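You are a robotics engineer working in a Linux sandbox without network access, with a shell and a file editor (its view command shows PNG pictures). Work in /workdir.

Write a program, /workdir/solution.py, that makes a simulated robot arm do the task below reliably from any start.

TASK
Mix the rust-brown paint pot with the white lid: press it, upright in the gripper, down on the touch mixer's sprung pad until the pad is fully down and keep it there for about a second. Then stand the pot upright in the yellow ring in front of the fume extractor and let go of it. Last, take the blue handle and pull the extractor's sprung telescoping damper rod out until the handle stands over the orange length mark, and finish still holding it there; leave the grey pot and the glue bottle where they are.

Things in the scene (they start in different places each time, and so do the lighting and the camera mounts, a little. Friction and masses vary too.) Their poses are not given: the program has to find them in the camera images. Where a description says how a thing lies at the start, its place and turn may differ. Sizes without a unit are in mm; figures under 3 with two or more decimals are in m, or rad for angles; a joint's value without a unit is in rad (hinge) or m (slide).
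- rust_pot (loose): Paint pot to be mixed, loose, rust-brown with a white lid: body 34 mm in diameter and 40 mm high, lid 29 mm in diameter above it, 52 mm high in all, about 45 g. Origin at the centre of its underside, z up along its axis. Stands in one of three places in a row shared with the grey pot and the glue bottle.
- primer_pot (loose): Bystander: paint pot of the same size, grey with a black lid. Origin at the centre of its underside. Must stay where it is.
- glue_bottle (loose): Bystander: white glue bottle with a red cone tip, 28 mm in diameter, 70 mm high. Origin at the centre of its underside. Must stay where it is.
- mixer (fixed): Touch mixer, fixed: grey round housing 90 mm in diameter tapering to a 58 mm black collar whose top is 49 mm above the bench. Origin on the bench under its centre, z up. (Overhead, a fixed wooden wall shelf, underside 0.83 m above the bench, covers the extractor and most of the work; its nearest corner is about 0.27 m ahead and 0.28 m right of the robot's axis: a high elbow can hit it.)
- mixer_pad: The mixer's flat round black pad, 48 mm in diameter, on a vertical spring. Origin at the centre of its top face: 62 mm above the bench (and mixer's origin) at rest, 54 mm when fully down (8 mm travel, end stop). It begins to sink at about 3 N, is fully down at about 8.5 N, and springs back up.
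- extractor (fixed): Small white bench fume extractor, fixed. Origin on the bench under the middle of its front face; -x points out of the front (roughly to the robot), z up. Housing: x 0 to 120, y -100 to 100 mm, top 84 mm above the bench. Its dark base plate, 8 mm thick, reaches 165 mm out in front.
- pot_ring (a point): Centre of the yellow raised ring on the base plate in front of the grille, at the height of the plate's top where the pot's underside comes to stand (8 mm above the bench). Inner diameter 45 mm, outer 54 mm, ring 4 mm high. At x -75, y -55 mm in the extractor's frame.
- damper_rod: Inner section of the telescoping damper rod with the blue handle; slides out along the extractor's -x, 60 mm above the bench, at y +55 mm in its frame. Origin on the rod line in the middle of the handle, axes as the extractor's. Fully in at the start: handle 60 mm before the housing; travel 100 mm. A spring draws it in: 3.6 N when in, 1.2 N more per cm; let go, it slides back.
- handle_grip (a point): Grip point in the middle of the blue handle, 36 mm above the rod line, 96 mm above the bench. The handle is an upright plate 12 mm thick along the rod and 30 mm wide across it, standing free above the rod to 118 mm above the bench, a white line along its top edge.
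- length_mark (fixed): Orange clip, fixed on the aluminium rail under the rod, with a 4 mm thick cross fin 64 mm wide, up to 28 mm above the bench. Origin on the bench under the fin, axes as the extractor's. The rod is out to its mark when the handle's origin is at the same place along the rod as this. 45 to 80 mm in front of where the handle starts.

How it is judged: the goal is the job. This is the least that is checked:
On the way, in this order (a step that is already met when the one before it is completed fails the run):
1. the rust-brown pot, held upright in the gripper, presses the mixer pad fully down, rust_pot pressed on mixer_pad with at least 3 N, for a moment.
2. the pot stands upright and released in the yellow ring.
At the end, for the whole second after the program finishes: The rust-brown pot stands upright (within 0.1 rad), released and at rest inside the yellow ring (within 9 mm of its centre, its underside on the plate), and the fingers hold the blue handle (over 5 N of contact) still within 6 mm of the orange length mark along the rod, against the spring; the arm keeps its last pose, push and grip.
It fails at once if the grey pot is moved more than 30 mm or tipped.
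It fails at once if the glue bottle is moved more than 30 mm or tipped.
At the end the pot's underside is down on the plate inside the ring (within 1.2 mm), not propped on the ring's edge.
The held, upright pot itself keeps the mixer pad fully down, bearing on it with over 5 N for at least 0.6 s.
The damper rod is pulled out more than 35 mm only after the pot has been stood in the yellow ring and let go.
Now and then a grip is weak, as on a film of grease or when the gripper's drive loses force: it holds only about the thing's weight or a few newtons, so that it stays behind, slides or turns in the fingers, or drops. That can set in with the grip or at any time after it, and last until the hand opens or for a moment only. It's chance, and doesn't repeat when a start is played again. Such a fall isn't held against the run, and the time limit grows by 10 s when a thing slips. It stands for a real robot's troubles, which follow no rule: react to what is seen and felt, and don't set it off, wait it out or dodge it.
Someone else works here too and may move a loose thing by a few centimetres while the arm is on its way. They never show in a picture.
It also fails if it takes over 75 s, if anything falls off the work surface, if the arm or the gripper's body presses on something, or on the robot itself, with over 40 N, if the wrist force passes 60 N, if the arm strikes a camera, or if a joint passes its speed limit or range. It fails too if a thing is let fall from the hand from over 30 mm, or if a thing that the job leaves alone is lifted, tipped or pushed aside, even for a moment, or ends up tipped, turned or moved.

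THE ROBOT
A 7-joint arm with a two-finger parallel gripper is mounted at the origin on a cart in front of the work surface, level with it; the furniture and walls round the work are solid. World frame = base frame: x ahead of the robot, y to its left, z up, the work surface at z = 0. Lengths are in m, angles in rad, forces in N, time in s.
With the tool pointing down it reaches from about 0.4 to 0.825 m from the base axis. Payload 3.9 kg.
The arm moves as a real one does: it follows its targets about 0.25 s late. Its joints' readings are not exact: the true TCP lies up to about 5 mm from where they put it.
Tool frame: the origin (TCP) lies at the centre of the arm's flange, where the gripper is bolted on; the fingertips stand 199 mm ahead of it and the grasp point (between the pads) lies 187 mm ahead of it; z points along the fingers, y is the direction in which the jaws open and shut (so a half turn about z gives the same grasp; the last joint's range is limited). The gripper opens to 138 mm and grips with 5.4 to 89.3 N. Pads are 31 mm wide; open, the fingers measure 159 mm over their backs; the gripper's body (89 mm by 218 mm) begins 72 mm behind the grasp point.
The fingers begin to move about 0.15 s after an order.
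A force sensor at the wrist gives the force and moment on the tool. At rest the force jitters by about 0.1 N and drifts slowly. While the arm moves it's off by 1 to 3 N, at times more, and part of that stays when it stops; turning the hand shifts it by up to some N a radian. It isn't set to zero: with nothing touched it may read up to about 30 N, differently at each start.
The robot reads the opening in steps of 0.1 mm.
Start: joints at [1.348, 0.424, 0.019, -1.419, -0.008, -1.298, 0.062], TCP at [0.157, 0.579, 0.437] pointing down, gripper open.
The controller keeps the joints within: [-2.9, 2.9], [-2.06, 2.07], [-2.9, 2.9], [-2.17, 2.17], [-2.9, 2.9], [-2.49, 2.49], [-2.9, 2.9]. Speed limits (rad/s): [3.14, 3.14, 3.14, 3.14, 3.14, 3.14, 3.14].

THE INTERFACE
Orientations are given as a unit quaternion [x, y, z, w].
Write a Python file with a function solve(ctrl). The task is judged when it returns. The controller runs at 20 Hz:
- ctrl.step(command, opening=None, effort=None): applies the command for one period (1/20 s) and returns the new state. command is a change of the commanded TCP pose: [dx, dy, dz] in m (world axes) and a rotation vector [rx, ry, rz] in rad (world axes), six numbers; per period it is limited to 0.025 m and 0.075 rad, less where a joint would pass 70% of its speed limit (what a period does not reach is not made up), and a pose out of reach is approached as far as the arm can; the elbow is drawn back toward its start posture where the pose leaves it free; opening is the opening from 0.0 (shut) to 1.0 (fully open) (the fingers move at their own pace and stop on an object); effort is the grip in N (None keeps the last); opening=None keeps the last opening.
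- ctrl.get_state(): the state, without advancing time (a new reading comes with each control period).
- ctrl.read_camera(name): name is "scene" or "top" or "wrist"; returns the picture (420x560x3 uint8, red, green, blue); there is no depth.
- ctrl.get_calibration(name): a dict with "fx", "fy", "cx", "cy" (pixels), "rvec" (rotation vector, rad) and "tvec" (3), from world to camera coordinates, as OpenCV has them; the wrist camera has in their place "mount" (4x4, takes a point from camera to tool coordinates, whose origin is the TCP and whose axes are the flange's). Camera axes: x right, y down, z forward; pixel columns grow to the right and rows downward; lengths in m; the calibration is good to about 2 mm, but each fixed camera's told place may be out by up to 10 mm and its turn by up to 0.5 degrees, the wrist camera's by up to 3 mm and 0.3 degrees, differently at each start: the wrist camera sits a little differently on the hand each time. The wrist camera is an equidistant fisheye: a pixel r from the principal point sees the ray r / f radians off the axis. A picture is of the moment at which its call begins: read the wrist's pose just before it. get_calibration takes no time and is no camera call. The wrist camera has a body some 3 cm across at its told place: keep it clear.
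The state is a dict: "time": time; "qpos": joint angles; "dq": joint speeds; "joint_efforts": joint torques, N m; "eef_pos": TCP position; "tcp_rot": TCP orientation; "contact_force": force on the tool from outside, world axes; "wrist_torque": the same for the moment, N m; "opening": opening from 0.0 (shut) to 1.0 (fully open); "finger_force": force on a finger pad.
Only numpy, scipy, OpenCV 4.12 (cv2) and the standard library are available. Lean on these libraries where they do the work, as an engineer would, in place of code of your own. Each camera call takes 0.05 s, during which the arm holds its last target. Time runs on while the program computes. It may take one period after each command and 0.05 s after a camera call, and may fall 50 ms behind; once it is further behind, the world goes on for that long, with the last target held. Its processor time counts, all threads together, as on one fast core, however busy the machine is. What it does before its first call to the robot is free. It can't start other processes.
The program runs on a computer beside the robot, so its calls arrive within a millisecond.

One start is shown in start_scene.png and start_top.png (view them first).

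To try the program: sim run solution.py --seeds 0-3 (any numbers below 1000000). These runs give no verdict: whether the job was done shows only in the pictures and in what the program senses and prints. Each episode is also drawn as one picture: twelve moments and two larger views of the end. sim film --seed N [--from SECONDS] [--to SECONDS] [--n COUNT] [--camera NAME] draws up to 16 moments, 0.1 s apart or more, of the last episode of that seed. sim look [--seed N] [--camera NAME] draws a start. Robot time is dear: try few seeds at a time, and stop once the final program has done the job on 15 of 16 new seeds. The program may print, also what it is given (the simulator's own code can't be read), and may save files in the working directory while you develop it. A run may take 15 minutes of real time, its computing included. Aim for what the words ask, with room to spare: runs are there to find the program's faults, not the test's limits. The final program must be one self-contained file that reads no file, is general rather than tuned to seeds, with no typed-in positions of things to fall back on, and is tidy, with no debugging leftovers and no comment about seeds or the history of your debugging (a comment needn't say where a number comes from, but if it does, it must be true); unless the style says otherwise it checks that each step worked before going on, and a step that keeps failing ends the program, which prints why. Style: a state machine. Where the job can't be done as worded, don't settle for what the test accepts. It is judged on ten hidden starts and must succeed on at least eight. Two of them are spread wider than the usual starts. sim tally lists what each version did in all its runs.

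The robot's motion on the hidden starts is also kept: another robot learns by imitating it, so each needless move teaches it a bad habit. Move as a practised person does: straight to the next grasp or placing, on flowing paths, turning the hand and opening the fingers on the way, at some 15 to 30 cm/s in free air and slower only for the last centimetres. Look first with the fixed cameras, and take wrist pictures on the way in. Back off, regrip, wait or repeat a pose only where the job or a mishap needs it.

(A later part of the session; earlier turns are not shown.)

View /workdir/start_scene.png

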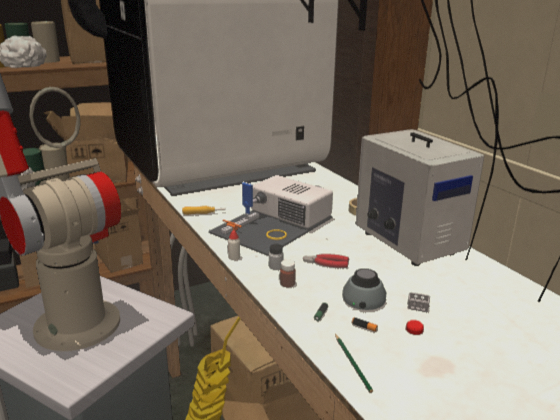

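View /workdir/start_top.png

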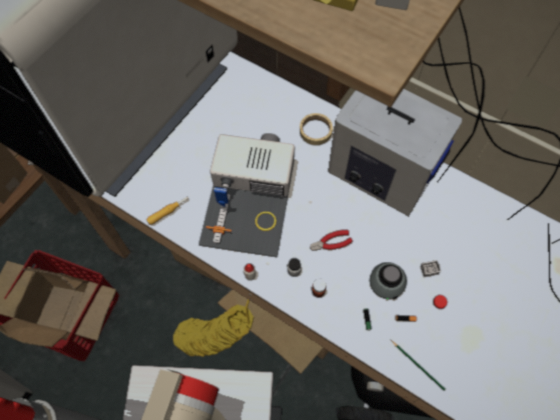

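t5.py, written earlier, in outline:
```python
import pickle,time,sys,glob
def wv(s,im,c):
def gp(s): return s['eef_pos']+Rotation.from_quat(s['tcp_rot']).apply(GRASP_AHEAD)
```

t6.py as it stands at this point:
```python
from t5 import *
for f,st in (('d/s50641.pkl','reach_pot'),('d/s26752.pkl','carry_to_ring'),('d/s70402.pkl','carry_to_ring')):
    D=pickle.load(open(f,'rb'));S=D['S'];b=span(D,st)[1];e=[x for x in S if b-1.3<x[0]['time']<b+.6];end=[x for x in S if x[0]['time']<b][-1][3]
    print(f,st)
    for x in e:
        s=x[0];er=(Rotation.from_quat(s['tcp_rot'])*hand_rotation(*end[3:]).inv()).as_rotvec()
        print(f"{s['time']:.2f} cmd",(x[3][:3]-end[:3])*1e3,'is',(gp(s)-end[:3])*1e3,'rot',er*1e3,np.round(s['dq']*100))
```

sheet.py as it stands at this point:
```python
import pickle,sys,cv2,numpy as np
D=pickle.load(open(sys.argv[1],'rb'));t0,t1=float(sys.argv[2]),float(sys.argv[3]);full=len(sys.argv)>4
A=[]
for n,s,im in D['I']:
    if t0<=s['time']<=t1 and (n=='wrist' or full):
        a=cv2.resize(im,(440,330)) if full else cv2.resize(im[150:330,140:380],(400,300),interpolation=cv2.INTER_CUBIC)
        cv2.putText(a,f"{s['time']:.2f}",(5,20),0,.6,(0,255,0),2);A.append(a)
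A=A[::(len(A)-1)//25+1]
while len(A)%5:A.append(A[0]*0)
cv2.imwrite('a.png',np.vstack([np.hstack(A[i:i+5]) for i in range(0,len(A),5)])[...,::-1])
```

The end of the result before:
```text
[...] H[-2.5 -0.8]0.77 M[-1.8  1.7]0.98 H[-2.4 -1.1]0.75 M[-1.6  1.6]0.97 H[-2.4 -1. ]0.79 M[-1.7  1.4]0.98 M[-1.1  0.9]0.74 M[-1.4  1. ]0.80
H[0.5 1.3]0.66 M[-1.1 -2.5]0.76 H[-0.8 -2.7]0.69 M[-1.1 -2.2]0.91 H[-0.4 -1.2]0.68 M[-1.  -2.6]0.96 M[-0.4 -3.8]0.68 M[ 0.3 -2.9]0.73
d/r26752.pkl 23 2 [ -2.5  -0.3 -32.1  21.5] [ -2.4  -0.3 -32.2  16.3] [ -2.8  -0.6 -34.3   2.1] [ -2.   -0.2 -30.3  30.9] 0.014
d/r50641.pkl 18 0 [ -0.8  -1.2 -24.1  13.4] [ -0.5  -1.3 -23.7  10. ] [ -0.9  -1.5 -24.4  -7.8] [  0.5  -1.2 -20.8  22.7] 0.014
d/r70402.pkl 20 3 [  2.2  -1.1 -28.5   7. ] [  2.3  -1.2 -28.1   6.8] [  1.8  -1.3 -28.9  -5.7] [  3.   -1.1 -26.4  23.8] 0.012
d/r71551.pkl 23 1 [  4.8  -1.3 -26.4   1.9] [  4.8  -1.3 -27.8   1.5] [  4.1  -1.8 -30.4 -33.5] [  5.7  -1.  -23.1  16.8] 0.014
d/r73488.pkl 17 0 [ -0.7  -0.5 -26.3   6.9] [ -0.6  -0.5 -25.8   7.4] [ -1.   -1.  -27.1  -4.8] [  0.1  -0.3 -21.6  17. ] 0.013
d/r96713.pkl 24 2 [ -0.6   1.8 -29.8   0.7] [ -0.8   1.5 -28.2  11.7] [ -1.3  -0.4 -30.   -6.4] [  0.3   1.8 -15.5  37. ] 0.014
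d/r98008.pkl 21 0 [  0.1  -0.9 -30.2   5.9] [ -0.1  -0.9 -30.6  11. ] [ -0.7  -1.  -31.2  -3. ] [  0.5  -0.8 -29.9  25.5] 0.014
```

```bash
cd /workdir; rm d/s*.pkl; sim run dev.py --seeds 8-15 | grep -v "drawn\|survey\|printed"
```

```text
seed 8: ran (20.42 s, 0.22 s of it while the program computed)
  peaks (forces smoothed over 0.04 s; joint_speed as a share of its limit): {'wrist_N': 27.62, 'joint_speed': 0.35}; upsets: ['rust_pot was moved 16 mm at 3.5 s']
      0.3 s  reach_pot
              h -1.15 room [24.5] head [60.] lat 0.0 q4 -1.93 ['pot', 'glue', 'ring', 'grey pot']
      4.0 s  find_pot
      4.1 s  reach_pot
              h -1.15 room [39.7] head [60.] lat 6.7 q4 -2.00 ['pot', 'glue', 'ring', 'grey pot']
      5.5 s  grasp_pot
              [  1.5   0.  -27.9  -1.6] sole 27.7
      6.2 s  carry_to_mixer
              held [  1.6   0.1 -27.9  -5.4] head 25 True
      8.8 s  press
              sole 27.8 F [ 3.   4.3  6.   7.1 10.2 17.1 20.3 22.2 23.8 25.4 27.  27.6 24.1 22.5 21.9]
     11.0 s  carry_to_ring
              held [  1.4   0.  -27.9  -0.7] head 24 True
     13.6 s  set_down
              dz -2.4 off [ 0.5 -0.1]
     15.0 s  reach_handle
              ['pot', 'glue', 'ring', 'grey pot', 'mixer', 'handle', 'mark'] yaw 0.104 pull [-49.4   2.1]
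     16.7 s  grip_handle
     17.3 s  pull
              err [0.8 2.9] F [ 9.9 -0.9  2.3] yld [ 0.1 -1.3  2.9] ff 30
    LOG d/s02720.pkl
seed 9: ran (22.09 s, 0.19 s of it while the program computed)
  peaks (forces smoothed over 0.04 s; joint_speed as a share of its limit): {'wrist_N': 27.37, 'joint_speed': 0.38}; upsets: ['rust_pot was moved 22 mm at 3.2 s']
      0.2 s  reach_pot
              h -1.15 room [135.7] head [60.] lat 0.0 q4 -1.99 ['pot', 'ring', 'grey pot', 'glue']
      3.8 s  find_pot
      3.8 s  reach_pot
              h -1.47 room [139.3] head [60.] lat 7.0 q4 -2.06 ['pot', 'ring', 'grey pot', 'glue']
      5.4 s  grasp_pot
              [ -4.1  -0.  -30.5 110.5] sole 28.7
      6.0 s  carry_to_mixer
              held [ -1.4  -0.1 -30.2  44.9] head 35 True
      8.6 s  press
              sole 29.0 F [ 2.6  3.2  4.9  6.2  7.9 13.8 18.2 20.7 23.3 25.7 27.5 25.3 22.7 21.5 21.7]
     10.8 s  carry_to_ring
              held [ -0.1  -0.2 -29.4  23.8] head 36 True
     13.2 s  set_down
              dz 0.2 off [-218.5   98. ]
     14.8 s  carry_to_ring
              held [ -0.1  -0.2 -28.8  20. ] head 60 True
     15.4 s  set_down
              dz -2.2 off [-0.3 -0.9]
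     16.6 s  reach_handle
              ['pot', 'ring', 'grey pot', 'glue', 'mixer', 'mark'] yaw 0.095 pull [-56.9   3.5]
     18.2 s  grip_handle
     18.9 s  pull
              err [0.3 4.4] F [10.8 -0.9  2.3] yld [ 0.1 -1.1  2.8] ff 30
    LOG d/s02518.pkl
seed 10: ran (19.73 s, 0.18 s of it while the program computed)
  peaks (forces smoothed over 0.04 s; joint_speed as a share of its limit): {'wrist_N': 29.08, 'joint_speed': 0.41}
      0.2 s  reach_pot
              h -1.39 room [73.2] head [60.] lat 3.5 q4 -2.05 ['pot', 'grey pot', 'ring', 'glue']
      4.8 s  grasp_pot
              [  1.2   0.  -30.9   8.4] sole 28.5
      5.5 s  carry_to_mixer
              held [  1.2   0.1 -30.8   9.1] head 34 True
      7.8 s  press
              sole 28.7 F [ 3.8  4.2  5.1  6.9 10.5 19.  22.8 24.5 26.4 28.1 26.8 24.  22.5 21.8 21.3]
     10.1 s  carry_to_ring
              held [  0.9   0.  -31.3  16.2] head 34 True
     12.6 s  set_down
              dz -2.4 off [0.6 0. ]
     14.2 s  reach_handle
              ['pot', 'grey pot', 'ring', 'glue', 'mixer', 'mark', 'handle'] yaw -0.120 pull [-61.3   2.5]
     15.9 s  grip_handle
     16.5 s  pull
              err [0.2 4.4] F [11.  -2.3  2. ] yld [-0.1 -0.5  3. ] ff 30
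    LOG d/s33131.pkl
seed 11: ran (19.16 s, 0.21 s of it while the program computed)
  peaks (forces smoothed over 0.04 s; joint_speed as a share of its limit): {'wrist_N': 30.94, 'joint_speed': 0.43}
      0.3 s  reach_pot
              h -0.68 room [26.2] head [48.2] lat 5.2 q4 -1.81 ['pot', 'grey pot', 'glue', 'ring', 'mixer']
      5.2 s  grasp_pot
              [  0.4  -0.  -28.3  14.1] sole 27.3
      5.9 s  carry_to_mixer
              held [  0.4   0.1 -28.6  14. ] head 41 True
      7.4 s  press
              sole 27.3 F [ 1.7  3.7  5.1  6.6  7.1 17.1 21.4 24.3 26.4 28.5 26.8 23.8 22.2 21.9 21.8]
      9.6 s  carry_to_ring
              held [  0.5  -0.1 -29.6   8.7] head 41 True
     12.1 s  set_down
              dz -2.8 off [0.9 0.3]
     13.5 s  reach_handle
              ['pot', 'grey pot', 'glue', 'ring', 'mixer', 'mark', 'handle'] yaw -0.173 pull [-74.7   2.6]
     15.2 s  grip_handle
     15.8 s  pull
              err [ 0.3 -2.3] F [13.9 -1.2  0.9] yld [0.2 0.9 2.3] ff 30
    LOG d/s48264.pkl
seed 12: ran (19.74 s, 0.19 s of it while the program computed)
  peaks (forces smoothed over 0.04 s; joint_speed as a share of its limit): {'wrist_N': 28.46, 'joint_speed': 0.4}
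      0.2 s  reach_pot
              h -1.47 room [78.8] head [60.] lat 2.7 q4 -2.06 ['pot', 'ring', 'glue']
      4.6 s  grasp_pot
              [  1.3  -0.  -28.3  12.3] sole 28.6
      5.3 s  carry_to_mixer
              held [  1.7  -0.  -27.    8.9] head 60 True
      7.9 s  press
              sole 28.8 F [ 0.3  3.5  4.9  6.3  7.8 14.9 20.6 23.2 25.6 27.7 26.8 23.2 21.4 21.  21.6]
     10.0 s  carry_to_ring
              held [  1.7  -0.  -27.8   4.7] head 54 True
     12.6 s  set_down
              dz -3.1 off [0.6 0. ]
     14.0 s  reach_handle
              ['pot', 'ring', 'glue', 'mixer', 'mark', 'handle'] yaw -0.114 pull [-68.2   1.1]
     15.7 s  grip_handle
     16.4 s  pull
              err [ 0.1 -3. ] F [11.9 -0.8  1.3] yld [0.  0.3 2.4] ff 30
    LOG d/s27634.pkl
seed 13: ran (21.92 s, 0.17 s of it while the program computed)
  peaks (forces smoothed over 0.04 s; joint_speed as a share of its limit): {'wrist_N': 26.96, 'joint_speed': 0.48}; upsets: ['rust_pot was moved 32 mm at 3.1 s']
      0.2 s  reach_pot
              h -1.84 room [75.] head [60.] lat 2.8 q4 -2.05 ['pot', 'grey pot', 'ring', 'glue']
      4.8 s  grasp_pot
              [  1.3  -0.  -28.7  12.2] sole 28.6
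      5.5 s  carry_to_mixer
              held [  1.3  -0.1 -28.7  12.2] head 60 False
      6.0 s  check_grip
      6.1 s  find_pot
      6.5 s  reach_pot
              h -1.88 room [78.2] head [60.] lat 3.8 q4 -2.06 ['pot', 'grey pot', 'ring', 'glue']
      7.5 s  grasp_pot
              [ -2.9  -0.  -28.6  12.2] sole 28.7
      8.1 s  carry_to_mixer
              held [ -2.9  -0.2 -26.7  22. ] head 60 True
     10.4 s  press
              sole 28.9 F [ 2.8  4.4  5.1  6.8  7.5 19.2 23.  24.4 25.4 26.5 26.8 23.5 21.1 20.7 20.5]
     12.6 s  carry_to_ring
              held [ -2.8  -0.1 -28.5   9.8] head 60 True
     15.2 s  set_down
              dz -3.0 off [-0.3 -0.3]
     16.2 s  reach_handle
              ['pot', 'grey pot', 'ring', 'glue', 'mixer', 'mark', 'handle'] yaw -0.084 pull [-78.1   1.1]
     17.9 s  grip_handle
     18.6 s  pull
              err [0.4 0.9] F [13.3 -0.   0.2] yld [0.1 0.6 1.8] ff 30
    LOG d/s20851.pkl
seed 14: ran (22.31 s, 0.16 s of it while the program computed)
  peaks (forces smoothed over 0.04 s; joint_speed as a share of its limit): {'wrist_N': 16.54, 'joint_speed': 0.45}
      0.2 s  reach_pot
              h 0.35 room [43.4] head [60.] lat 4.8 q4 -2.02 ['glue', 'ring', 'grey pot', 'mixer', 'pot']
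      5.0 s  grasp_pot
              [ -0.9  -0.  -29.5  -1.4] sole 28.3
      5.7 s  carry_to_mixer
              held [ -1.3  -0.  -30.    9.4] head 60 True
      7.7 s  press
              sole 28.3 F [ 3.8  4.3  6.   7.4  8.1 14.2 15.9 14.4 13.6 13.3 13.3 13.5 13.6 13.7 13.5]
      9.9 s  carry_to_ring
              held [ -1.2  -0.1 -29.4  10.6] head 55 True
     12.3 s  set_down
              dz 3.8 off [-277.2 -211.3]
     13.9 s  carry_to_ring
              held [ -1.2  -0.1 -29.4  10.6] head 60 True
     14.0 s  set_down
              dz 0.0 off [-277.2 -211.3]
     15.3 s  carry_to_ring
              held [ -1.2  -0.1 -29.4  10.6] head 60 True
     15.4 s  set_down
              dz -2.2 off [ 2.8 -0.4]
     16.6 s  reach_handle
              ['glue', 'ring', 'grey pot', 'mixer', 'pot', 'handle', 'mark'] yaw 0.136 pull [-57.4   1.9]
     18.3 s  grip_handle
     19.1 s  pull
              err [ 0.4 -3.4] F [10.7  0.6  1.1] yld [ 0.1 -0.5  1.8] ff 30
    LOG d/s98496.pkl
seed 15: ran (18.75 s, 0.2 s of it while the program computed)
  peaks (forces smoothed over 0.04 s; joint_speed as a share of its limit): {'wrist_N': 29.87, 'joint_speed': 0.4}
      0.2 s  reach_pot
              h -1.30 room [66.7] head [60.] lat 4.7 q4 -2.05 ['grey pot', 'glue', 'ring', 'pot']
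      4.7 s  grasp_pot
              [  0.8   0.  -30.2  31.4] sole 28.5
      5.4 s  carry_to_mixer
              held [  1.1  -0.1 -29.6  27.7] head 47 True
      7.8 s  press
              sole 28.6 F [ 3.2  4.1  5.2  6.6  9.9 19.2 23.4 26.1 28.  29.3 25.3 22.9 22.  22.6 21.4]
     10.0 s  carry_to_ring
              held [  1.6  -0.2 -28.9  19.7] head 44 True
     12.6 s  set_down
              dz -3.3 off [-0.2 -0.2]
     13.8 s  reach_handle
              ['grey pot', 'glue', 'ring', 'pot', 'mixer', 'handle', 'mark'] yaw -0.160 pull [-59.9   2. ]
     15.7 s  grip_handle
     16.1 s  pull
              err [-1.9 -3. ] F [11.2  1.4  2.8] yld [0.3 1.6 2.7] ff 30
    LOG d/s88532.pkl
8 run
```

```bash
cd /workdir; cat > t6.py <<'E'
from t5 import *
f,a,b=sys.argv[1],float(sys.argv[2]),float(sys.argv[3])
D=pickle.load(open(f,'rb'));e=[x for x in D['S'] if a<x[0]['time']<b]
for x in e[::int(sys.argv[4]) if len(sys.argv)>4 else 1]:
    s=x[0];print(f"{s['time']:.2f} {x[4][:9]} cmd",x[3][:3]*1e3,'is',gp(s)*1e3,'F',s['contact_force']-e[0][0]['contact_force'],f"gap {s['opening']*138:.1f} ff {s['finger_force']:.1f}")
E
python3 t6.py d/s98496.pkl 11.8 16.4 2; python3 t6.py d/s02518.pkl 12.8 16.4 3;  python3 t6.py d/s20851.pkl 5.2 6.6; python3 sheet.py d/s98496.pkl 11.5 18; mv a.png b.png;  python3 sheet.py d/s02518.pkl 2.5 15
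```

View /workdir/b.png

View /workdir/a.png

```text
11.81 carry_to_ cmd [628.3 -95.8  76.7] is [ 618.7 -109.8  110.3] F [0. 0. 0.] gap 33.5 ff 40.0
11.96 carry_to_ cmd [627.7 -95.8  58.9] is [ 624.  -101.8   91.1] F [-1.   1.  -2.5] gap 33.5 ff 40.0
12.06 carry_to_ cmd [627.6 -95.8  53.7] is [ 629.4 -100.1   79.8] F [-2.1  0.9 -2.3] gap 33.5 ff 40.0
12.21 carry_to_ cmd [627.4 -95.7  46.8] is [ 632.1 -102.    64.4] F [-0.8  0.8 -2.9] gap 33.5 ff 40.0
12.31 set_down cmd [627.3 -95.7  45.3] is [ 630.1 -103.3   56.7] F [-1.5  1.  -1.9] gap 33.5 ff 40.0
12.41 set_down cmd [627.3 -95.7  45.3] is [ 628.2 -104.2   51.2] F [-2.3  0.4 -2.6] gap 33.5 ff 40.0
12.51 set_down cmd [627.3 -95.7  45.3] is [ 626.9 -104.6   48.1] F [-1.3  0.3 -1.8] gap 33.5 ff 40.0
12.61 set_down cmd [627.3 -95.7  45.3] is [ 625.9 -104.5   45.7] F [-1.9  0.6 -1.9] gap 33.5 ff 40.0
12.71 set_down cmd [627.3 -95.7  45.3] is [ 625.7 -101.6   44. ] F [-1.3  1.  -1.4] gap 33.5 ff 40.0
12.81 set_down cmd [627.3 -95.7  45.3] is [626.  -97.2  42.4] F [-1.7  0.6 -1.6] gap 33.5 ff 40.0
12.91 set_down cmd [627.3 -95.7  43.3] is [626.5 -93.2  41.8] F [-2.4  1.5 -2.1] gap 33.5 ff 40.0
13.01 set_down cmd [627.3 -95.7  41.3] is [627.8 -89.9  42.5] F [-2.   1.3 -2.1] gap 33.5 ff 40.0
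13.11 set_down cmd [627.3 -95.7  39.3] is [628.8 -88.1  42. ] F [-1.3  2.5 -1.9] gap 33.5 ff 40.0
13.21 set_down cmd [627.3 -95.7  37.3] is [628.1 -92.6  41.3] F [-1.8  1.2 -1.5] gap 33.5 ff 40.0
13.31 set_down cmd [627.3 -95.7  35.3] is [627.6 -96.6  39.8] F [-2.   0.2 -1.9] gap 33.5 ff 40.0
13.41 set_down cmd [627.3 -95.7  33.3] is [ 627.  -100.1   38.1] F [-2.3  0.6 -2.2] gap 33.5 ff 40.0
13.51 set_down cmd [627.3 -95.7  31.3] is [ 627.1 -101.2   36.3] F [-2.3  3.9  5.5] gap 33.5 ff 40.0
13.61 set_down cmd [627.3 -95.7  39.8] is [ 627.6 -100.9   36.3] F [-2.7 -0.3  5.3] gap 33.5 ff 40.0
13.71 set_down cmd [627.3 -95.7  44.2] is [627.6 -99.8  36.4] F [-1.9 -1.4 -1.9] gap 33.5 ff 40.0
13.81 set_down cmd [627.3 -95.7  46.9] is [627.5 -95.   38.3] F [-1.5  0.6 -2.8] gap 33.5 ff 40.0
13.91 carry_to_ cmd [627.3 -95.6  45.8] is [627.3 -91.3  41.9] F [-1.   0.6 -1.7] gap 33.5 ff 40.0
14.01 set_down cmd [627.3 -95.6  45.3] is [627.6 -88.   44.3] F [-1.3  0.9 -1.2] gap 33.5 ff 40.0
14.11 set_down cmd [627.3 -95.6  45.3] is [627.7 -89.6  44.9] F [-1.6  1.3 -2.4] gap 33.5 ff 40.0
14.21 set_down cmd [627.3 -95.6  45.3] is [627.7 -94.2  45.6] F [-1.4  1.  -2.5] gap 33.5 ff 40.0
14.31 set_down cmd [627.3 -95.6  43.3] is [627.8 -98.1  46. ] F [-0.9  0.6 -2.2] gap 33.5 ff 40.0
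14.41 set_down cmd [627.3 -95.6  41.3] is [ 626.2 -101.5   45.2] F [-1.5  0.9 -1.8] gap 33.5 ff 40.0
14.51 set_down cmd [627.3 -95.6  39.3] is [ 625.4 -103.1   44. ] F [-2.8 -0.5 -2.1] gap 33.5 ff 40.0
14.61 set_down cmd [627.3 -95.6  37.3] is [626.8 -98.4  42.7] F [-1.6  0.3 -2.6] gap 33.5 ff 40.0
14.71 set_down cmd [627.3 -95.6  35.3] is [628.  -94.7  41.9] F [-2.1  0.  -1.4] gap 33.5 ff 40.0
14.81 set_down cmd [627.3 -95.6  33.3] is [628.8 -91.5  40.9] F [-2.   0.8 -2.2] gap 33.5 ff 40.0
14.91 set_down cmd [627.3 -95.6  31.3] is [629.3 -88.9  39.7] F [-1.8  0.9 -0.5] gap 33.5 ff 40.0
15.01 set_down cmd [627.3 -95.6  35.8] is [629.9 -91.   38.7] F [-1.7 -0.5  1.5] gap 33.5 ff 40.0
15.11 set_down cmd [627.3 -95.6  40.8] is [629.  -93.7  36.4] F [-0.9  0.5  0.8] gap 33.5 ff 40.0
15.21 set_down cmd [627.3 -95.6  45.2] is [628.2 -95.9  36.3] F [-1.8  1.8  5.9] gap 33.5 ff 40.0
15.31 set_down cmd [627.3 -95.6  46.3] is [628.  -96.7  36.4] F [-0.6  1.2 -0.8] gap 33.5 ff 40.0
15.41 set_down cmd [627.3 -95.6  44.3] is [624.2 -97.3  38. ] F [-1.6  0.2 -1.8] gap 33.5 ff 40.0
15.51 set_down cmd [627.3 -95.6  42.3] is [623.3 -97.7  40.6] F [-1.1  0.2 -1.4] gap 33.5 ff 40.0
15.61 set_down cmd [627.3 -95.6  40.3] is [624.  -97.5  41.4] F [-1.8  0.8 -1.5] gap 33.5 ff 40.0
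15.71 set_down cmd [627.3 -95.6  38.3] is [624.1 -96.8  40.9] F [-2.2  0.6 -2.1] gap 33.5 ff 40.0
15.81 set_down cmd [627.3 -95.6  36.3] is [624.9 -96.4  40.5] F [-2.4  1.2 -2. ] gap 33.5 ff 40.0
15.91 set_down cmd [627.3 -95.6  34.3] is [626.4 -96.   40.3] F [-2.   1.  -2.1] gap 33.5 ff 40.0
16.01 set_down cmd [627.3 -95.6  32.3] is [627.7 -95.7  40. ] F [-2.4  1.3 -1.7] gap 33.5 ff 40.0
16.11 set_down cmd [627.3 -95.6  30.3] is [628.6 -95.6  37.8] F [-1.9  0.6 -2. ] gap 33.5 ff 40.0
16.21 set_down cmd [627.3 -95.6  28.3] is [629.7 -95.8  36.3] F [-2.4  1.1  4. ] gap 33.5 ff 40.0
16.31 set_down cmd [627.3 -95.6  31.3] is [630.6 -96.4  36.2] F [-4.9  2.4 14. ] gap 33.5 ff 40.0
12.89 carry_to_ cmd [ 648.2 -131.3   62.2] is [ 642.  -138.4   96.6] F [0. 0. 0.] gap 33.5 ff 40.0
13.04 carry_to_ cmd [ 648.  -130.9   53.4] is [ 648.  -139.3   79.2] F [ 0.2 -0.4  0.2] gap 33.5 ff 40.0
13.24 carry_to_ cmd [ 646.9 -128.    46. ] is [ 651.1 -137.5   60.5] F [ 0.4 -1.6  0.5] gap 33.5 ff 40.0
13.39 set_down cmd [ 646.9 -128.    46. ] is [ 647.1 -135.7   51.5] F [-0.6 -0.9  0.1] gap 33.5 ff 40.0
13.54 set_down cmd [ 646.9 -128.    46. ] is [ 645.9 -133.2   48. ] F [-0.  -0.5  0.6] gap 33.5 ff 40.0
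13.69 set_down cmd [ 646.9 -128.    46. ] is [ 646.  -129.6   46.1] F [ 0.2 -0.6  0.3] gap 33.5 ff 40.0
13.84 set_down cmd [ 646.9 -128.    43. ] is [ 646.4 -126.5   44.8] F [ 0.  -0.8  0.3] gap 33.5 ff 40.0
13.99 set_down cmd [ 646.9 -128.    40. ] is [ 647.1 -123.9   43.3] F [ 0.1 -0.4  0.6] gap 33.5 ff 40.0
14.14 set_down cmd [ 646.9 -128.    37. ] is [ 647.9 -122.3   41.6] F [ 0.1 -0.4  1. ] gap 33.5 ff 40.0
14.29 set_down cmd [ 646.9 -128.    34. ] is [ 647.4 -126.8   39.9] F [-0.1 -0.7  0.2] gap 33.5 ff 40.0
14.44 set_down cmd [ 646.9 -128.    31. ] is [ 646.6 -132.4   37.5] F [ 0.7 -0.7  0.9] gap 33.5 ff 40.0
14.59 set_down cmd [ 646.9 -128.    38.5] is [ 647.6 -132.7   37.1] F [-0.8 -1.5 12.1] gap 33.5 ff 40.0
14.74 set_down cmd [ 646.9 -128.    44.8] is [ 647.8 -132.6   37. ] F [-1.1 -0.7 14.3] gap 33.5 ff 40.0
14.89 carry_to_ cmd [ 646.9 -127.9   46. ] is [ 647.7 -132.5   37.2] F [ 1.1 -0.7  1.2] gap 33.5 ff 40.0
15.04 carry_to_ cmd [ 646.8 -127.7   46. ] is [ 642.7 -128.2   39.9] F [-0.5  0.2  0.4] gap 33.5 ff 40.0
15.24 carry_to_ cmd [ 647.4 -127.8   46. ] is [ 642.4 -118.7   41.5] F [-0.6  0.6 -0.3] gap 33.5 ff 40.0
15.44 set_down cmd [ 647.5 -128.    46. ] is [ 645.9 -127.8   44.7] F [ 0.2 -0.2  0. ] gap 33.5 ff 40.0
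15.59 set_down cmd [ 647.5 -128.    43. ] is [ 647.  -135.9   45.6] F [-0.4 -3.7  1.2] gap 33.5 ff 40.0
15.74 set_down cmd [ 647.5 -128.    40. ] is [ 648.8 -129.4   44.7] F [-0.1 -0.3  1. ] gap 33.5 ff 40.0
15.89 set_down cmd [ 647.5 -128.    37. ] is [ 651.5 -123.6   44.1] F [ 0.1 -0.7  0.6] gap 33.5 ff 40.0
16.04 set_down cmd [ 647.5 -128.    34. ] is [ 654.9 -119.7   43.6] F [0.2 0.9 1. ] gap 33.5 ff 40.0
16.19 set_down cmd [ 647.5 -128.    31. ] is [ 651.2 -125.5   40.1] F [-0.1 -0.2  0.6] gap 33.5 ff 40.0
16.34 set_down cmd [ 647.5 -128.    33. ] is [ 647.4 -130.1   38.2] F [-0.4  1.1 12.6] gap 33.5 ff 40.0
5.22 grasp_pot cmd [ 403.7 -114.6   28. ] is [ 403.9 -112.6   28.8] F [0. 0. 0.] gap 52.0 ff 0.0
5.27 grasp_pot cmd [ 403.7 -114.6   28. ] is [ 403.8 -112.9   28.6] F [-0.2  0.3  0.2] gap 41.1 ff 0.0
5.32 grasp_pot cmd [ 403.7 -114.6   28. ] is [ 403.9 -113.2   28.6] F [-0.2  0.3  1.8] gap 33.5 ff 40.0
5.37 grasp_pot cmd [ 403.7 -114.6   28. ] is [ 403.9 -113.4   28.6] F [-0.2  0.4  2.3] gap 33.5 ff 40.0
5.42 grasp_pot cmd [ 403.7 -114.6   28. ] is [ 404.  -113.6   28.6] F [-0.3  0.6  2.5] gap 33.5 ff 40.0
5.52 carry_to_ cmd [ 403.7 -114.6   29.5] is [ 404.  -113.6   28.5] F [-0.3  0.3  1.4] gap 33.8 ff 12.6
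5.57 carry_to_ cmd [ 403.7 -114.6   32.5] is [ 404.  -113.7   28.4] F [-0.   0.2 -0. ] gap 33.9 ff 3.5
5.62 carry_to_ cmd [ 403.7 -114.6   37. ] is [ 404.  -113.8   28.4] F [-0.2  0.1  0.4] gap 34.1 ff 2.9
5.67 carry_to_ cmd [ 403.7 -114.6   43. ] is [ 403.9 -113.8   28.4] F [ 0.2 -0.2 -0.1] gap 34.1 ff 2.8
5.77 carry_to_ cmd [ 403.7 -114.6   61. ] is [ 402.8 -113.8   29.6] F [ 1.4 -0.4 -2. ] gap 34.1 ff 2.8
5.82 carry_to_ cmd [ 403.7 -114.6   71.5] is [ 400.8 -113.9   32.4] F [ 0.7  0.6 -1.9] gap 34.1 ff 2.8
5.87 carry_to_ cmd [ 403.7 -114.6   83.5] is [ 397.6 -113.9   37.6] F [-0.8 -0.1 -1.8] gap 33.9 ff 2.8
5.92 carry_to_ cmd [ 403.7 -114.7   94. ] is [ 396.3 -113.6   45.2] F [-1.1  0.1 -1.4] gap 33.9 ff 2.8
6.02 carry_to_ cmd [ 403.6 -118.1  109.4] is [ 399.2 -113.9   63.3] F [0.1 0.9 1.1] gap 28.7 ff 1.8
6.07 check_gri cmd [ 403.6 -118.1  109.4] is [ 400.6 -113.9   71.6] F [ 0.8  0.3 -0.1] gap 11.2 ff 0.0
6.12 find_pot cmd [ 403.6 -118.1  109.4] is [ 401.8 -113.7   79.9] F [ 1.1  0.5 -0.2] gap 3.9 ff 0.0
6.17 find_pot cmd [ 403.6 -118.1  109.4] is [ 403.  -113.5   87.5] F [0.9 0.8 1.4] gap 1.4 ff 0.0
6.22 find_pot cmd [ 403.6 -118.1  109.4] is [ 404.2 -113.    93.3] F [ 0.6 -0.5  2.4] gap 0.6 ff 0.0
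6.27 find_pot cmd [ 403.6 -118.1  109.4] is [ 405.1 -113.    97.6] F [1.4 2.  0.7] gap 6.4 ff 0.0
6.32 find_pot cmd [ 403.6 -118.1  109.4] is [ 405.5 -115.   101.1] F [-0.1 -0.1  0.3] gap 17.3 ff 0.0
6.37 find_pot cmd [ 403.6 -118.1  109.4] is [ 405.7 -116.5  103.7] F [ 0.5 -0.5  0.5] gap 30.0 ff 0.0
6.42 find_pot cmd [ 403.6 -118.1  109.4] is [ 405.8 -117.5  105.4] F [0.4 0.  0.7] gap 43.3 ff 0.0
6.47 find_pot cmd [ 403.6 -118.1  109.4] is [ 405.8 -118.5  106.6] F [ 0.3  0.2 -0. ] gap 52.9 ff 0.0
6.57 reach_pot cmd [ 403.1 -117.8  109.1] is [ 405.3 -120.6  108.4] F [ 0.8  0.1 -0.2] gap 57.3 ff 0.0
```

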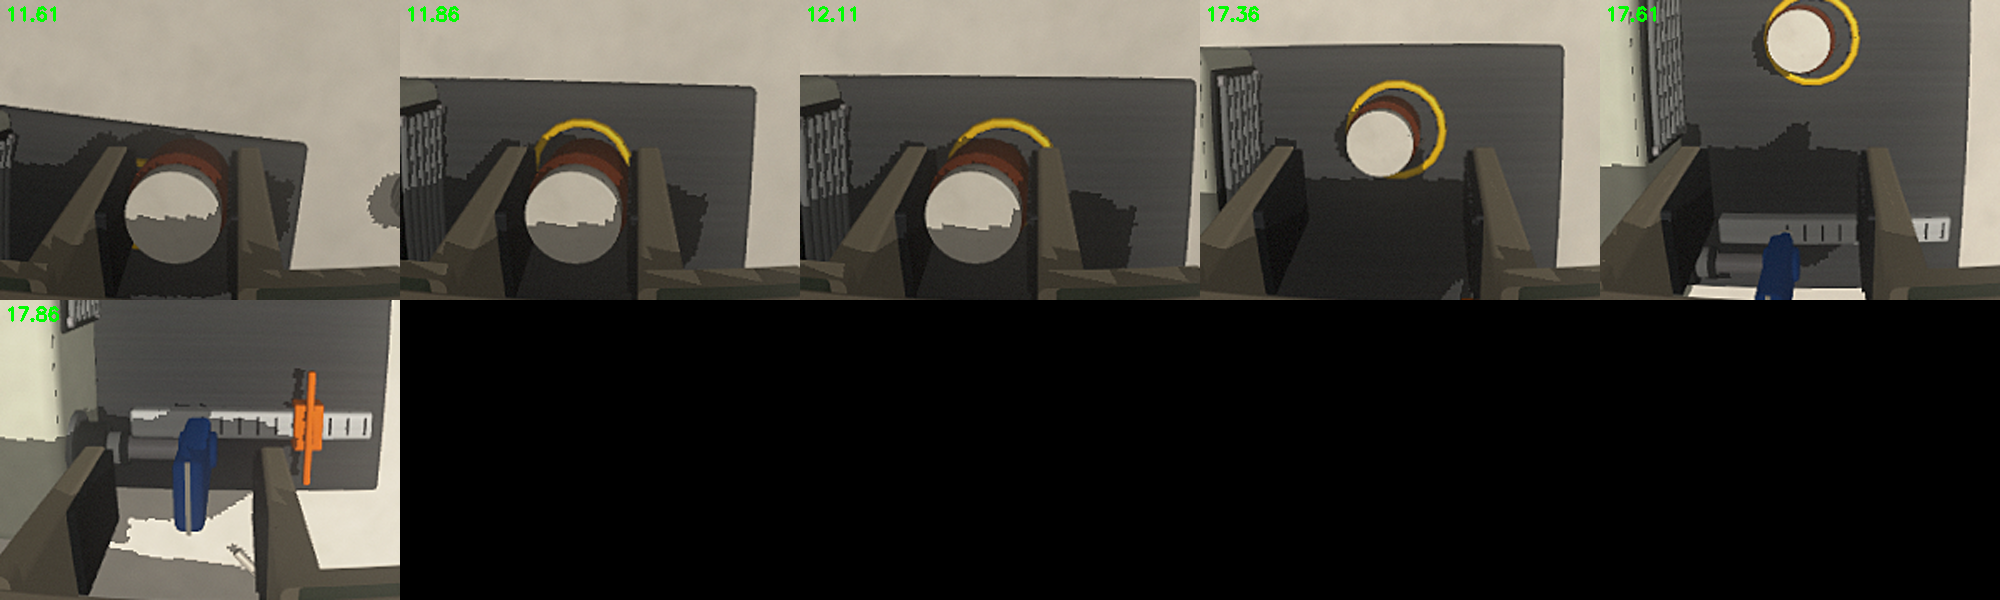

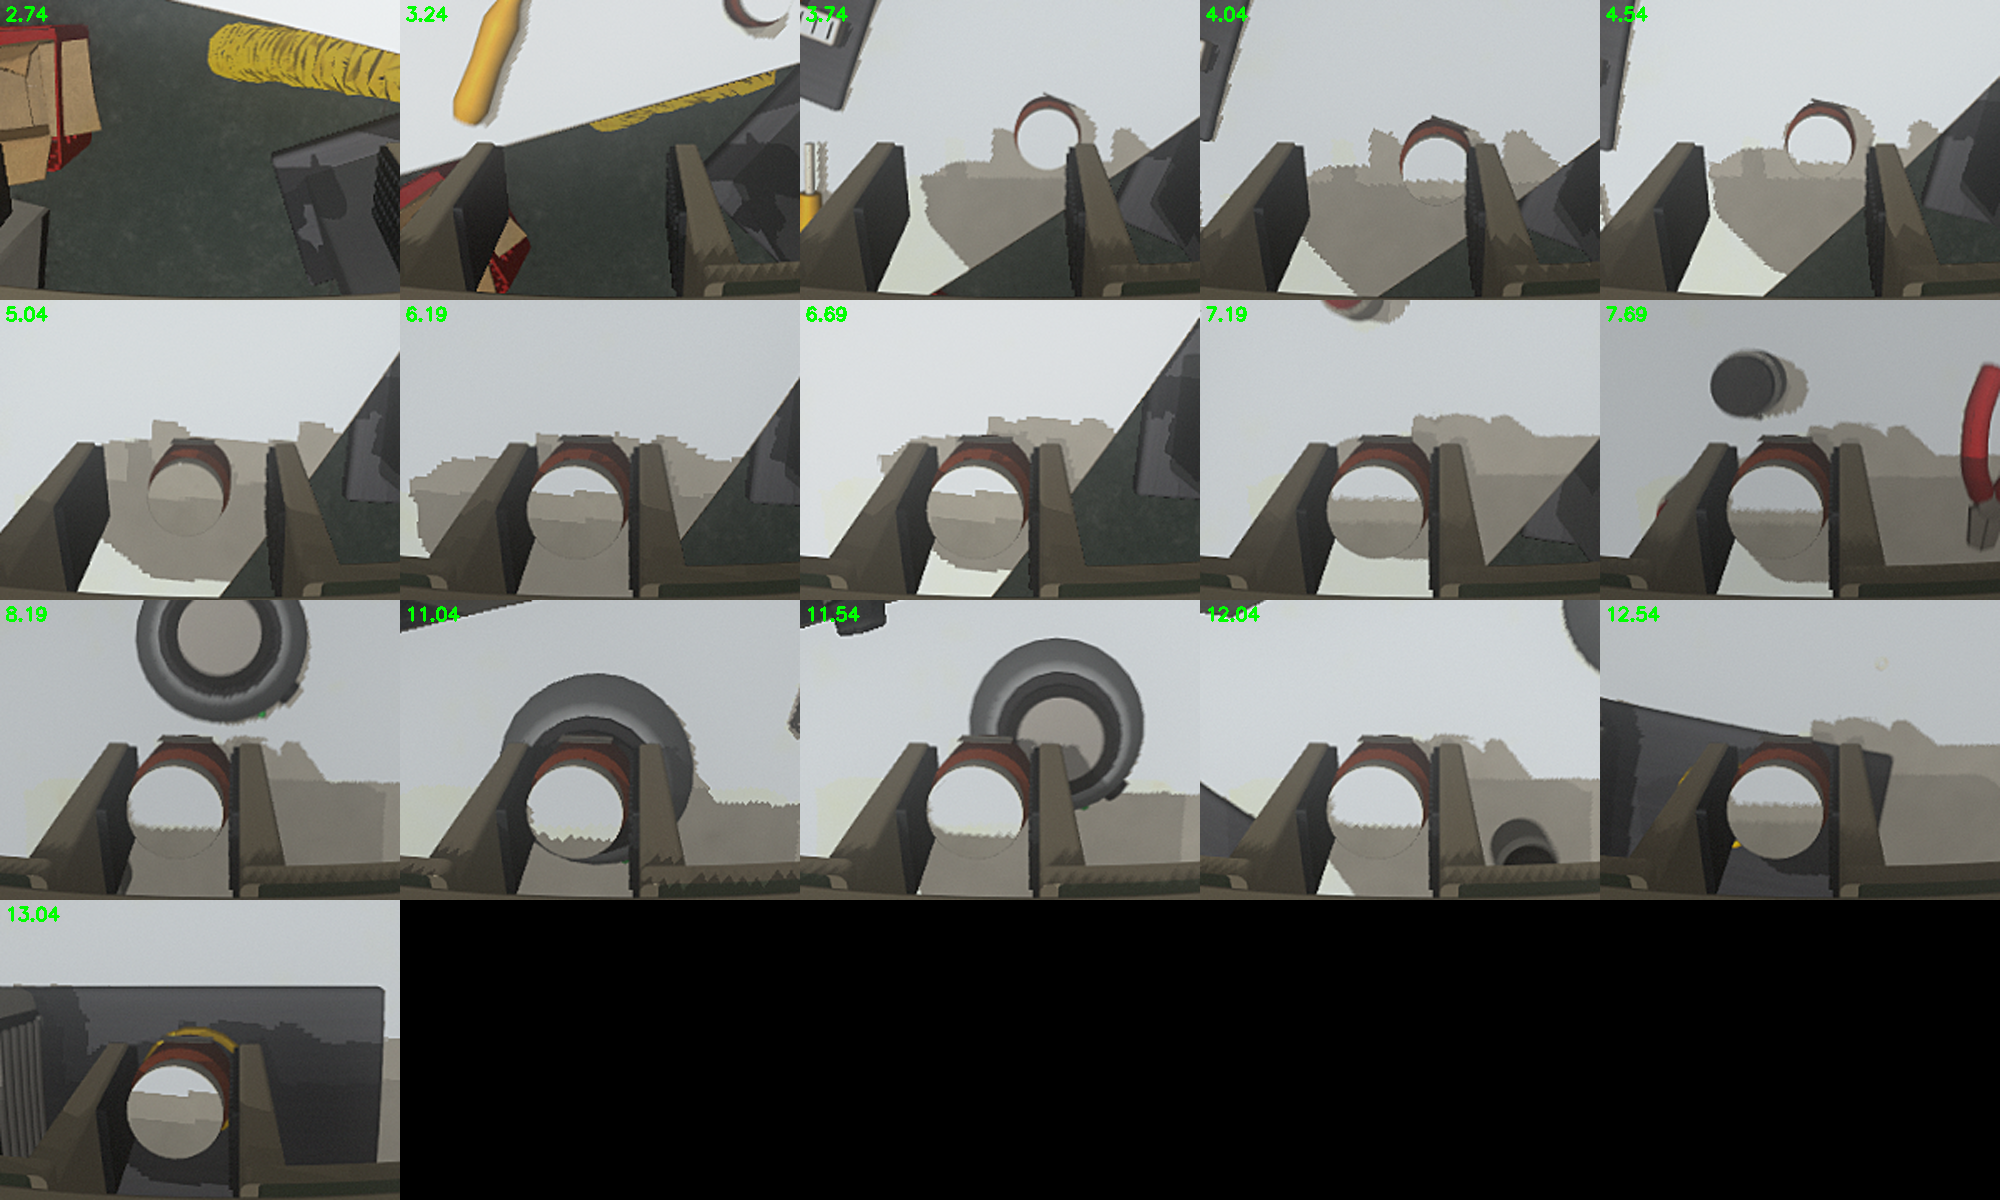

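```bash
cd /workdir; cat > t9.py <<'E'
from t5 import *
f,a,b=sys.argv[1],float(sys.argv[2]),float(sys.argv[3])
D=pickle.load(open(f,'rb'));S=D['S'];tcp=START_TCP+np.cumsum([x[1][:3] for x in S],0)
for x,p in zip(S,tcp):
    s=x[0]
    if a<s['time']<b: print(f"{s['time']:.2f} want",x[3][:3]*1e3,'sent',(p+hand_rotation(*x[3][3:]).apply(GRASP_AHEAD))[:2]*1e3,'is',gp(s)*1e3,np.round(s['dq']*100),s['joint_efforts'][:3])
E
python3 t9.py d/s98496.pkl 11.2 13.6
cat > t10.py <<'E'
from t5 import *
for f in sorted(glob.glob('d/s*.pkl')):
    D=pickle.load(open(f,'rb'));S=D['S'];b=span(D,'set_down')[0]
    e=[x for x in S if b-.5<x[0]['time']<b+1.0][::2];end=e[5][3]
    print(f);print(np.array([(gp(x[0])-[*end[:2],0])*1e3 for x in e]).T)
E
python3 t10.py
```

```text
11.21 want [ 584.9 -165.4  120.3] sent [ 583.2 -177.9] is [ 553.3 -214.   119.3] [ 50.  18.  -9.  23.  -3. -19. 105.] [  0.4 -19.8  -9.9]
11.26 want [ 591.5 -154.8  120.3] sent [ 590.5 -166.8] is [ 559.1 -204.   119.2] [ 46.  18. -14.  24.  -5. -25. 102.] [  1.3 -18.8  -9.8]
11.31 want [ 598.1 -144.1  120.3] sent [ 597.4 -156.4] is [ 564.1 -195.4  119.3] [ 43.  21. -12.  30.  -3. -27. 107.] [  2.3 -18.6  -8.3]
11.36 want [ 604.7 -133.6  120.3] sent [ 603.8 -146.5] is [ 570.3 -186.5  119.3] [ 41.  23. -10.  33.  -2. -29. 111.] [  2.3 -19.6  -8.9]
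11.46 want [ 615.3 -116.4  119.8] sent [ 614.7 -129.1] is [ 583.1 -167.8  119.3] [ 37.  22.  -5.  33.  -2. -27.  94.] [  2.1 -21.6  -9.4]
11.51 want [ 619.5 -109.6  117.6] sent [ 619.5 -121.1] is [ 588.9 -157.9  119.2] [ 36.  20.  -5.  32.  -1. -32.  93.] [  2.2 -20.5  -9.7]
11.56 want [ 622.8 -104.3  113.8] sent [ 623.5 -114.8] is [ 594.7 -148.2  119.2] [ 34.  23.  -3.  35.  -0. -29.  93.] [  2.  -20.5  -9.3]
11.61 want [ 625.3 -100.3  108.4] sent [ 626. -111.] is [ 601.  -138.5  118.7] [ 31.  22.  -0.  34.  -1. -26.  87.] [  1.9 -21.4  -9.7]
11.71 want [628.  -96.2  94. ] sent [ 628.8 -106.8] is [ 611.9 -119.2  115.7] [ 26.  20.   4.  23.  -0. -16.  63.] [ -0.3 -23.1  -5.5]
11.76 want [628.3 -95.8  84.8] sent [ 629.4 -106.5] is [ 615.8 -112.1  113.4] [14. 18. -1. 16. -3. -6. 52.] [ -3.2 -21.9  -3.9]
11.81 want [628.3 -95.8  76.7] sent [ 629.7 -106.8] is [ 618.7 -109.8  110.3] [ 6. 21.  2.  9. -6.  1. 47.] [  2.1 -20.6  -1. ]
11.86 want [628.3 -95.8  69.7] sent [ 629.9 -106.3] is [ 620.  -107.4  104.7] [ 3. 21.  9.  1.  1. 10. 36.] [  2.1 -21.7  -1.2]
11.96 want [627.7 -95.8  58.9] sent [ 629.9 -105.4] is [ 624.  -101.8   91.1] [ 1. 19. 12.  1. -5. 23. 19.] [ -3.2 -24.7  -2.1]
12.01 want [627.6 -95.8  55.7] sent [ 630.1 -105. ] is [ 626.9 -100.1   85.4] [-3. 16. 10. -0. -5. 21. 15.] [ -4.3 -23.6  -2.6]
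12.06 want [627.6 -95.8  53.7] sent [ 629.6 -104.9] is [ 629.4 -100.1   79.8] [-7. 17. 10.  0. -6. 23. 13.] [ -3.1 -24.   -2. ]
12.11 want [627.5 -95.8  50.8] sent [ 628.7 -104.5] is [ 631.9 -100.9   74.5] [-7. 13. 10. -4. -6. 24. 11.] [ -2.  -25.4  -1.9]
12.21 want [627.4 -95.7  46.8] sent [ 627.4 -103.6] is [ 632.1 -102.    64.4] [-7.  9.  9. -9. -6. 10.  8.] [ -1.9 -25.4  -2.1]
12.26 want [627.3 -95.7  45.3] sent [ 626.6 -102.4] is [ 630.7 -102.7   60.2] [-6.  6.  8. -9. -5. 13.  7.] [ -2.1 -25.2  -1.9]
12.31 want [627.3 -95.7  45.3] sent [ 626.4 -101.2] is [ 630.1 -103.3   56.7] [-6.  4.  8. -9. -6. 15.  8.] [ -1.9 -25.   -1.7]
12.36 want [627.3 -95.7  45.3] sent [ 626.3 -100. ] is [ 629.3 -103.8   53.7] [-5.  3.  8. -9. -6. 11.  8.] [ -2.  -25.   -1.7]
12.41 want [627.3 -95.7  45.3] sent [626.4 -98.9] is [ 628.2 -104.2   51.2] [-5.  1.  8. -8. -7.  9.  8.] [ -1.9 -25.2  -1.8]
12.46 want [627.3 -95.7  45.3] sent [626.6 -97.9] is [ 627.4 -104.4   49.4] [-5. -0.  8. -6. -8.  7.  9.] [ -2.  -25.6  -1.7]
12.51 want [627.3 -95.7  45.3] sent [626.8 -96.7] is [ 626.9 -104.6   48.1] [-4. -0.  8. -5. -8.  6. 10.] [ -1.9 -28.   -1.5]
12.56 want [627.3 -95.7  45.3] sent [627.  -95.6] is [ 626.4 -104.7   46.8] [-4.  0.  9. -4. -8.  3. 10.] [ -1.9 -30.9  -1.6]
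12.61 want [627.3 -95.7  45.3] sent [627.2 -94.5] is [ 625.9 -104.5   45.7] [-4. -0.  8. -3. -8.  2. 10.] [ -1.5 -34.1  -1.6]
12.66 want [627.3 -95.7  45.3] sent [627.5 -93.4] is [ 625.5 -104.    44.9] [ 1. -1.  8. -3. -9.  1. 10.] [ -0.1 -37.8  -0.6]
12.71 want [627.3 -95.7  45.3] sent [627.8 -92.5] is [ 625.7 -101.6   44. ] [ 2.  0. 10. -1. -6.  2. 10.] [  1.  -41.7  -1.6]
12.76 want [627.3 -95.7  45.3] sent [628.  -92.3] is [626.  -99.2  43.1] [ 2.  0.  9. -2. -8. -0. 10.] [  1.4 -46.1  -1.7]
12.81 want [627.3 -95.7  45.3] sent [628.1 -92.5] is [626.  -97.2  42.4] [ 2. -0.  8. -1. -9.  0.  9.] [  0.7 -51.1  -1.4]
12.86 want [627.3 -95.7  44.3] sent [628.2 -92.9] is [626.3 -95.1  41.8] [ 1. -1.  9. -2. -8. -0.  8.] [ -1.2 -52.6  -1.7]
12.91 want [627.3 -95.7  43.3] sent [628.2 -93.5] is [626.5 -93.2  41.8] [ 1. -3.  8. -1. -8.  0.  7.] [ -2.3 -51.9  -1.5]
12.96 want [627.3 -95.7  42.3] sent [628.3 -94.3] is [627.1 -91.5  42.2] [ 1. -3.  8. -1. -8.  2.  7.] [ -2.3 -50.9  -1.4]
13.01 want [627.3 -95.7  41.3] sent [628.2 -95.2] is [627.8 -89.9  42.5] [ 0. -3.  8. -2. -8.  2.  6.] [ -2.4 -50.5  -1.3]
13.06 want [627.3 -95.7  40.3] sent [628.  -96.3] is [628.3 -88.3  42.4] [-3. -3. 11. -2. -5.  2.  4.] [ -4.9 -50.3  -1.8]
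13.11 want [627.3 -95.7  39.3] sent [627.7 -97.6] is [628.8 -88.1  42. ] [-8. -1.  7. -3. -9.  4.  4.] [ -4.8 -50.8  -2.4]
13.16 want [627.3 -95.7  38.3] sent [627.4 -98.7] is [628.5 -90.3  41.7] [-10.  -2.   6.  -3.  -9.   3.   4.] [ -2.3 -50.9  -1.4]
13.21 want [627.3 -95.7  37.3] sent [627.3 -98.9] is [628.1 -92.6  41.3] [-11.  -1.   7.  -3.  -7.   5.   3.] [ -2.  -50.6  -1.1]
13.26 want [627.3 -95.7  36.3] sent [627.3 -98.6] is [627.9 -94.7  40.6] [-11.  -1.   7.  -3.  -7.   5.   3.] [ -2.  -50.9  -1.1]
13.31 want [627.3 -95.7  35.3] sent [627.3 -98.1] is [627.6 -96.6  39.8] [-10.  -1.   8.  -4.  -6.   5.   3.] [ -2.  -50.8  -1.1]
13.36 want [627.3 -95.7  34.3] sent [627.4 -97.4] is [627.3 -98.4  39. ] [-10.  -0.   7.  -4.  -6.   5.   4.] [ -1.9 -50.8  -1.1]
13.41 want [627.3 -95.7  33.3] sent [627.4 -96.7] is [ 627.  -100.1   38.1] [-9.  0.  7. -3. -6.  4.  5.] [ -1.9 -50.7  -1.1]
13.46 want [627.3 -95.7  32.3] sent [627.5 -95.7] is [ 626.9 -101.1   37.1] [-8. -0.  8. -2. -1.  5.  5.] [ -1.9 -50.   -1.8]
13.51 want [627.3 -95.7  31.3] sent [627.6 -94.8] is [ 627.1 -101.2   36.3] [ -1.  -1.   6.  -0. -13.  -2.  11.] [ -2.  -49.   -1.5]
13.56 want [627.3 -95.7  36.8] sent [627.6 -94. ] is [ 627.4 -101.    36.3] [ -0.  -0.   5.  -1. -11.   1.   7.] [ -2.2 -47.7  -0.3]
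d/s02518.pkl
[[ -7.4  -3.9   1.1   5.2   2.5   0.2  -0.8  -1.   -0.9  -0.7  -0.3   0.3   0.8   1.3]
 [-14.9 -10.6 -11.4  -9.9  -9.   -7.7  -6.2  -4.1  -1.6   0.6   2.5   4.1   5.2   5.4]
 [109.6  90.8  79.2  64.5  56.9  51.5  48.8  47.3  46.1  45.2  44.3  43.3  42.2  40.9]]
d/s02720.pkl
[[ -8.2  -4.7   2.8   6.4   2.9  -0.2  -0.8  -1.   -0.9  -0.6  -0.3   0.1   0.4   0.4]
 [-11.6  -7.6  -5.2  -4.4  -4.1  -3.9  -3.6  -2.7  -1.6  -0.8  -0.3  -0.    0.1   0.1]
 [ 98.8  85.6  69.   61.7  51.8  48.2  46.4  45.3  44.4  43.6  42.7  41.8  40.8  38.7]]
d/s20851.pkl
[[ -5.1  -1.3   6.5   4.6   1.3   0.1  -0.5  -0.6  -0.7  -0.6  -0.5  -0.3  -0.3   0.9]
 [-10.6  -6.6  -1.5  -0.7  -1.2  -1.7  -1.7  -1.4  -0.9  -0.6  -0.3  -0.3  -0.3  -0.3]
 [ 96.6  84.6  68.8  60.2  51.6  48.6  46.3  44.1  41.9  39.9  37.8  37.   36.9  34.1]]
d/s27634.pkl
[[ -4.3  -2.5   6.4   4.4   1.1  -0.3  -0.8  -1.1  -1.2  -1.   -0.7  -0.3   0.    0.3]
 [-13.7  -9.2  -3.9  -2.8  -2.9  -3.3  -3.1  -2.3  -1.6  -1.   -0.6  -0.3  -0.1   0. ]
 [102.1  89.5  72.2  62.6  52.6  49.2  47.4  46.   44.9  43.6  42.3  41.1  39.7  38.4]]
d/s33131.pkl
[[ -5.8  -3.1   5.4   6.    1.9   0.1  -1.1  -1.6  -1.8  -1.5  -1.1  -0.8  -0.    0.4]
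 [-10.2  -7.   -2.2  -1.8  -3.3  -3.8  -3.9  -3.4  -2.5  -1.2   0.    0.8   1.    0.9]
 [ 96.7  84.1  68.6  60.8  51.8  48.7  46.6  45.1  43.9  43.   42.1  42.   41.6  40.5]]
d/s48264.pkl
[[ -5.6  -3.4   3.4   5.3   1.6  -0.2  -1.1  -1.6  -1.7  -1.5  -1.1  -0.7  -0.3   0.1]
 [-13.6  -8.7  -3.5  -1.8  -2.9  -3.4  -3.5  -3.   -2.   -1.1  -0.5  -0.1   0.    0.1]
 [ 99.8  87.6  70.1  62.2  51.6  48.   45.9  44.3  43.   41.8  40.6  39.3  37.9  36.5]]
d/s88532.pkl
[[ -5.1  -0.6   4.4   4.9   3.3   1.3   0.3  -0.3  -0.4  -0.4  -0.4  -0.4  -0.2  -0.2]
 [-17.7  -6.4  -3.5   0.1  -1.2  -2.2  -2.7  -2.6  -2.1  -1.2  -0.6  -0.2  -0.3  -0.3]
 [107.6  87.6  77.6  62.5  56.1  50.9  48.1  45.8  43.9  41.7  39.5  37.5  36.7  36.7]]
d/s98496.pkl
[[ -8.7  -3.4   2.1   4.7   2.8   0.9  -0.4  -1.4  -1.6  -1.3  -0.8   0.5   1.4   0.8]
 [-14.2  -6.1  -4.4  -6.4  -7.7  -8.5  -9.   -8.9  -5.9  -1.5   2.4   5.8   7.6   3. ]
 [110.3  91.1  79.8  64.4  56.7  51.2  48.1  45.7  44.   42.4  41.8  42.5  42.   41.3]]
```

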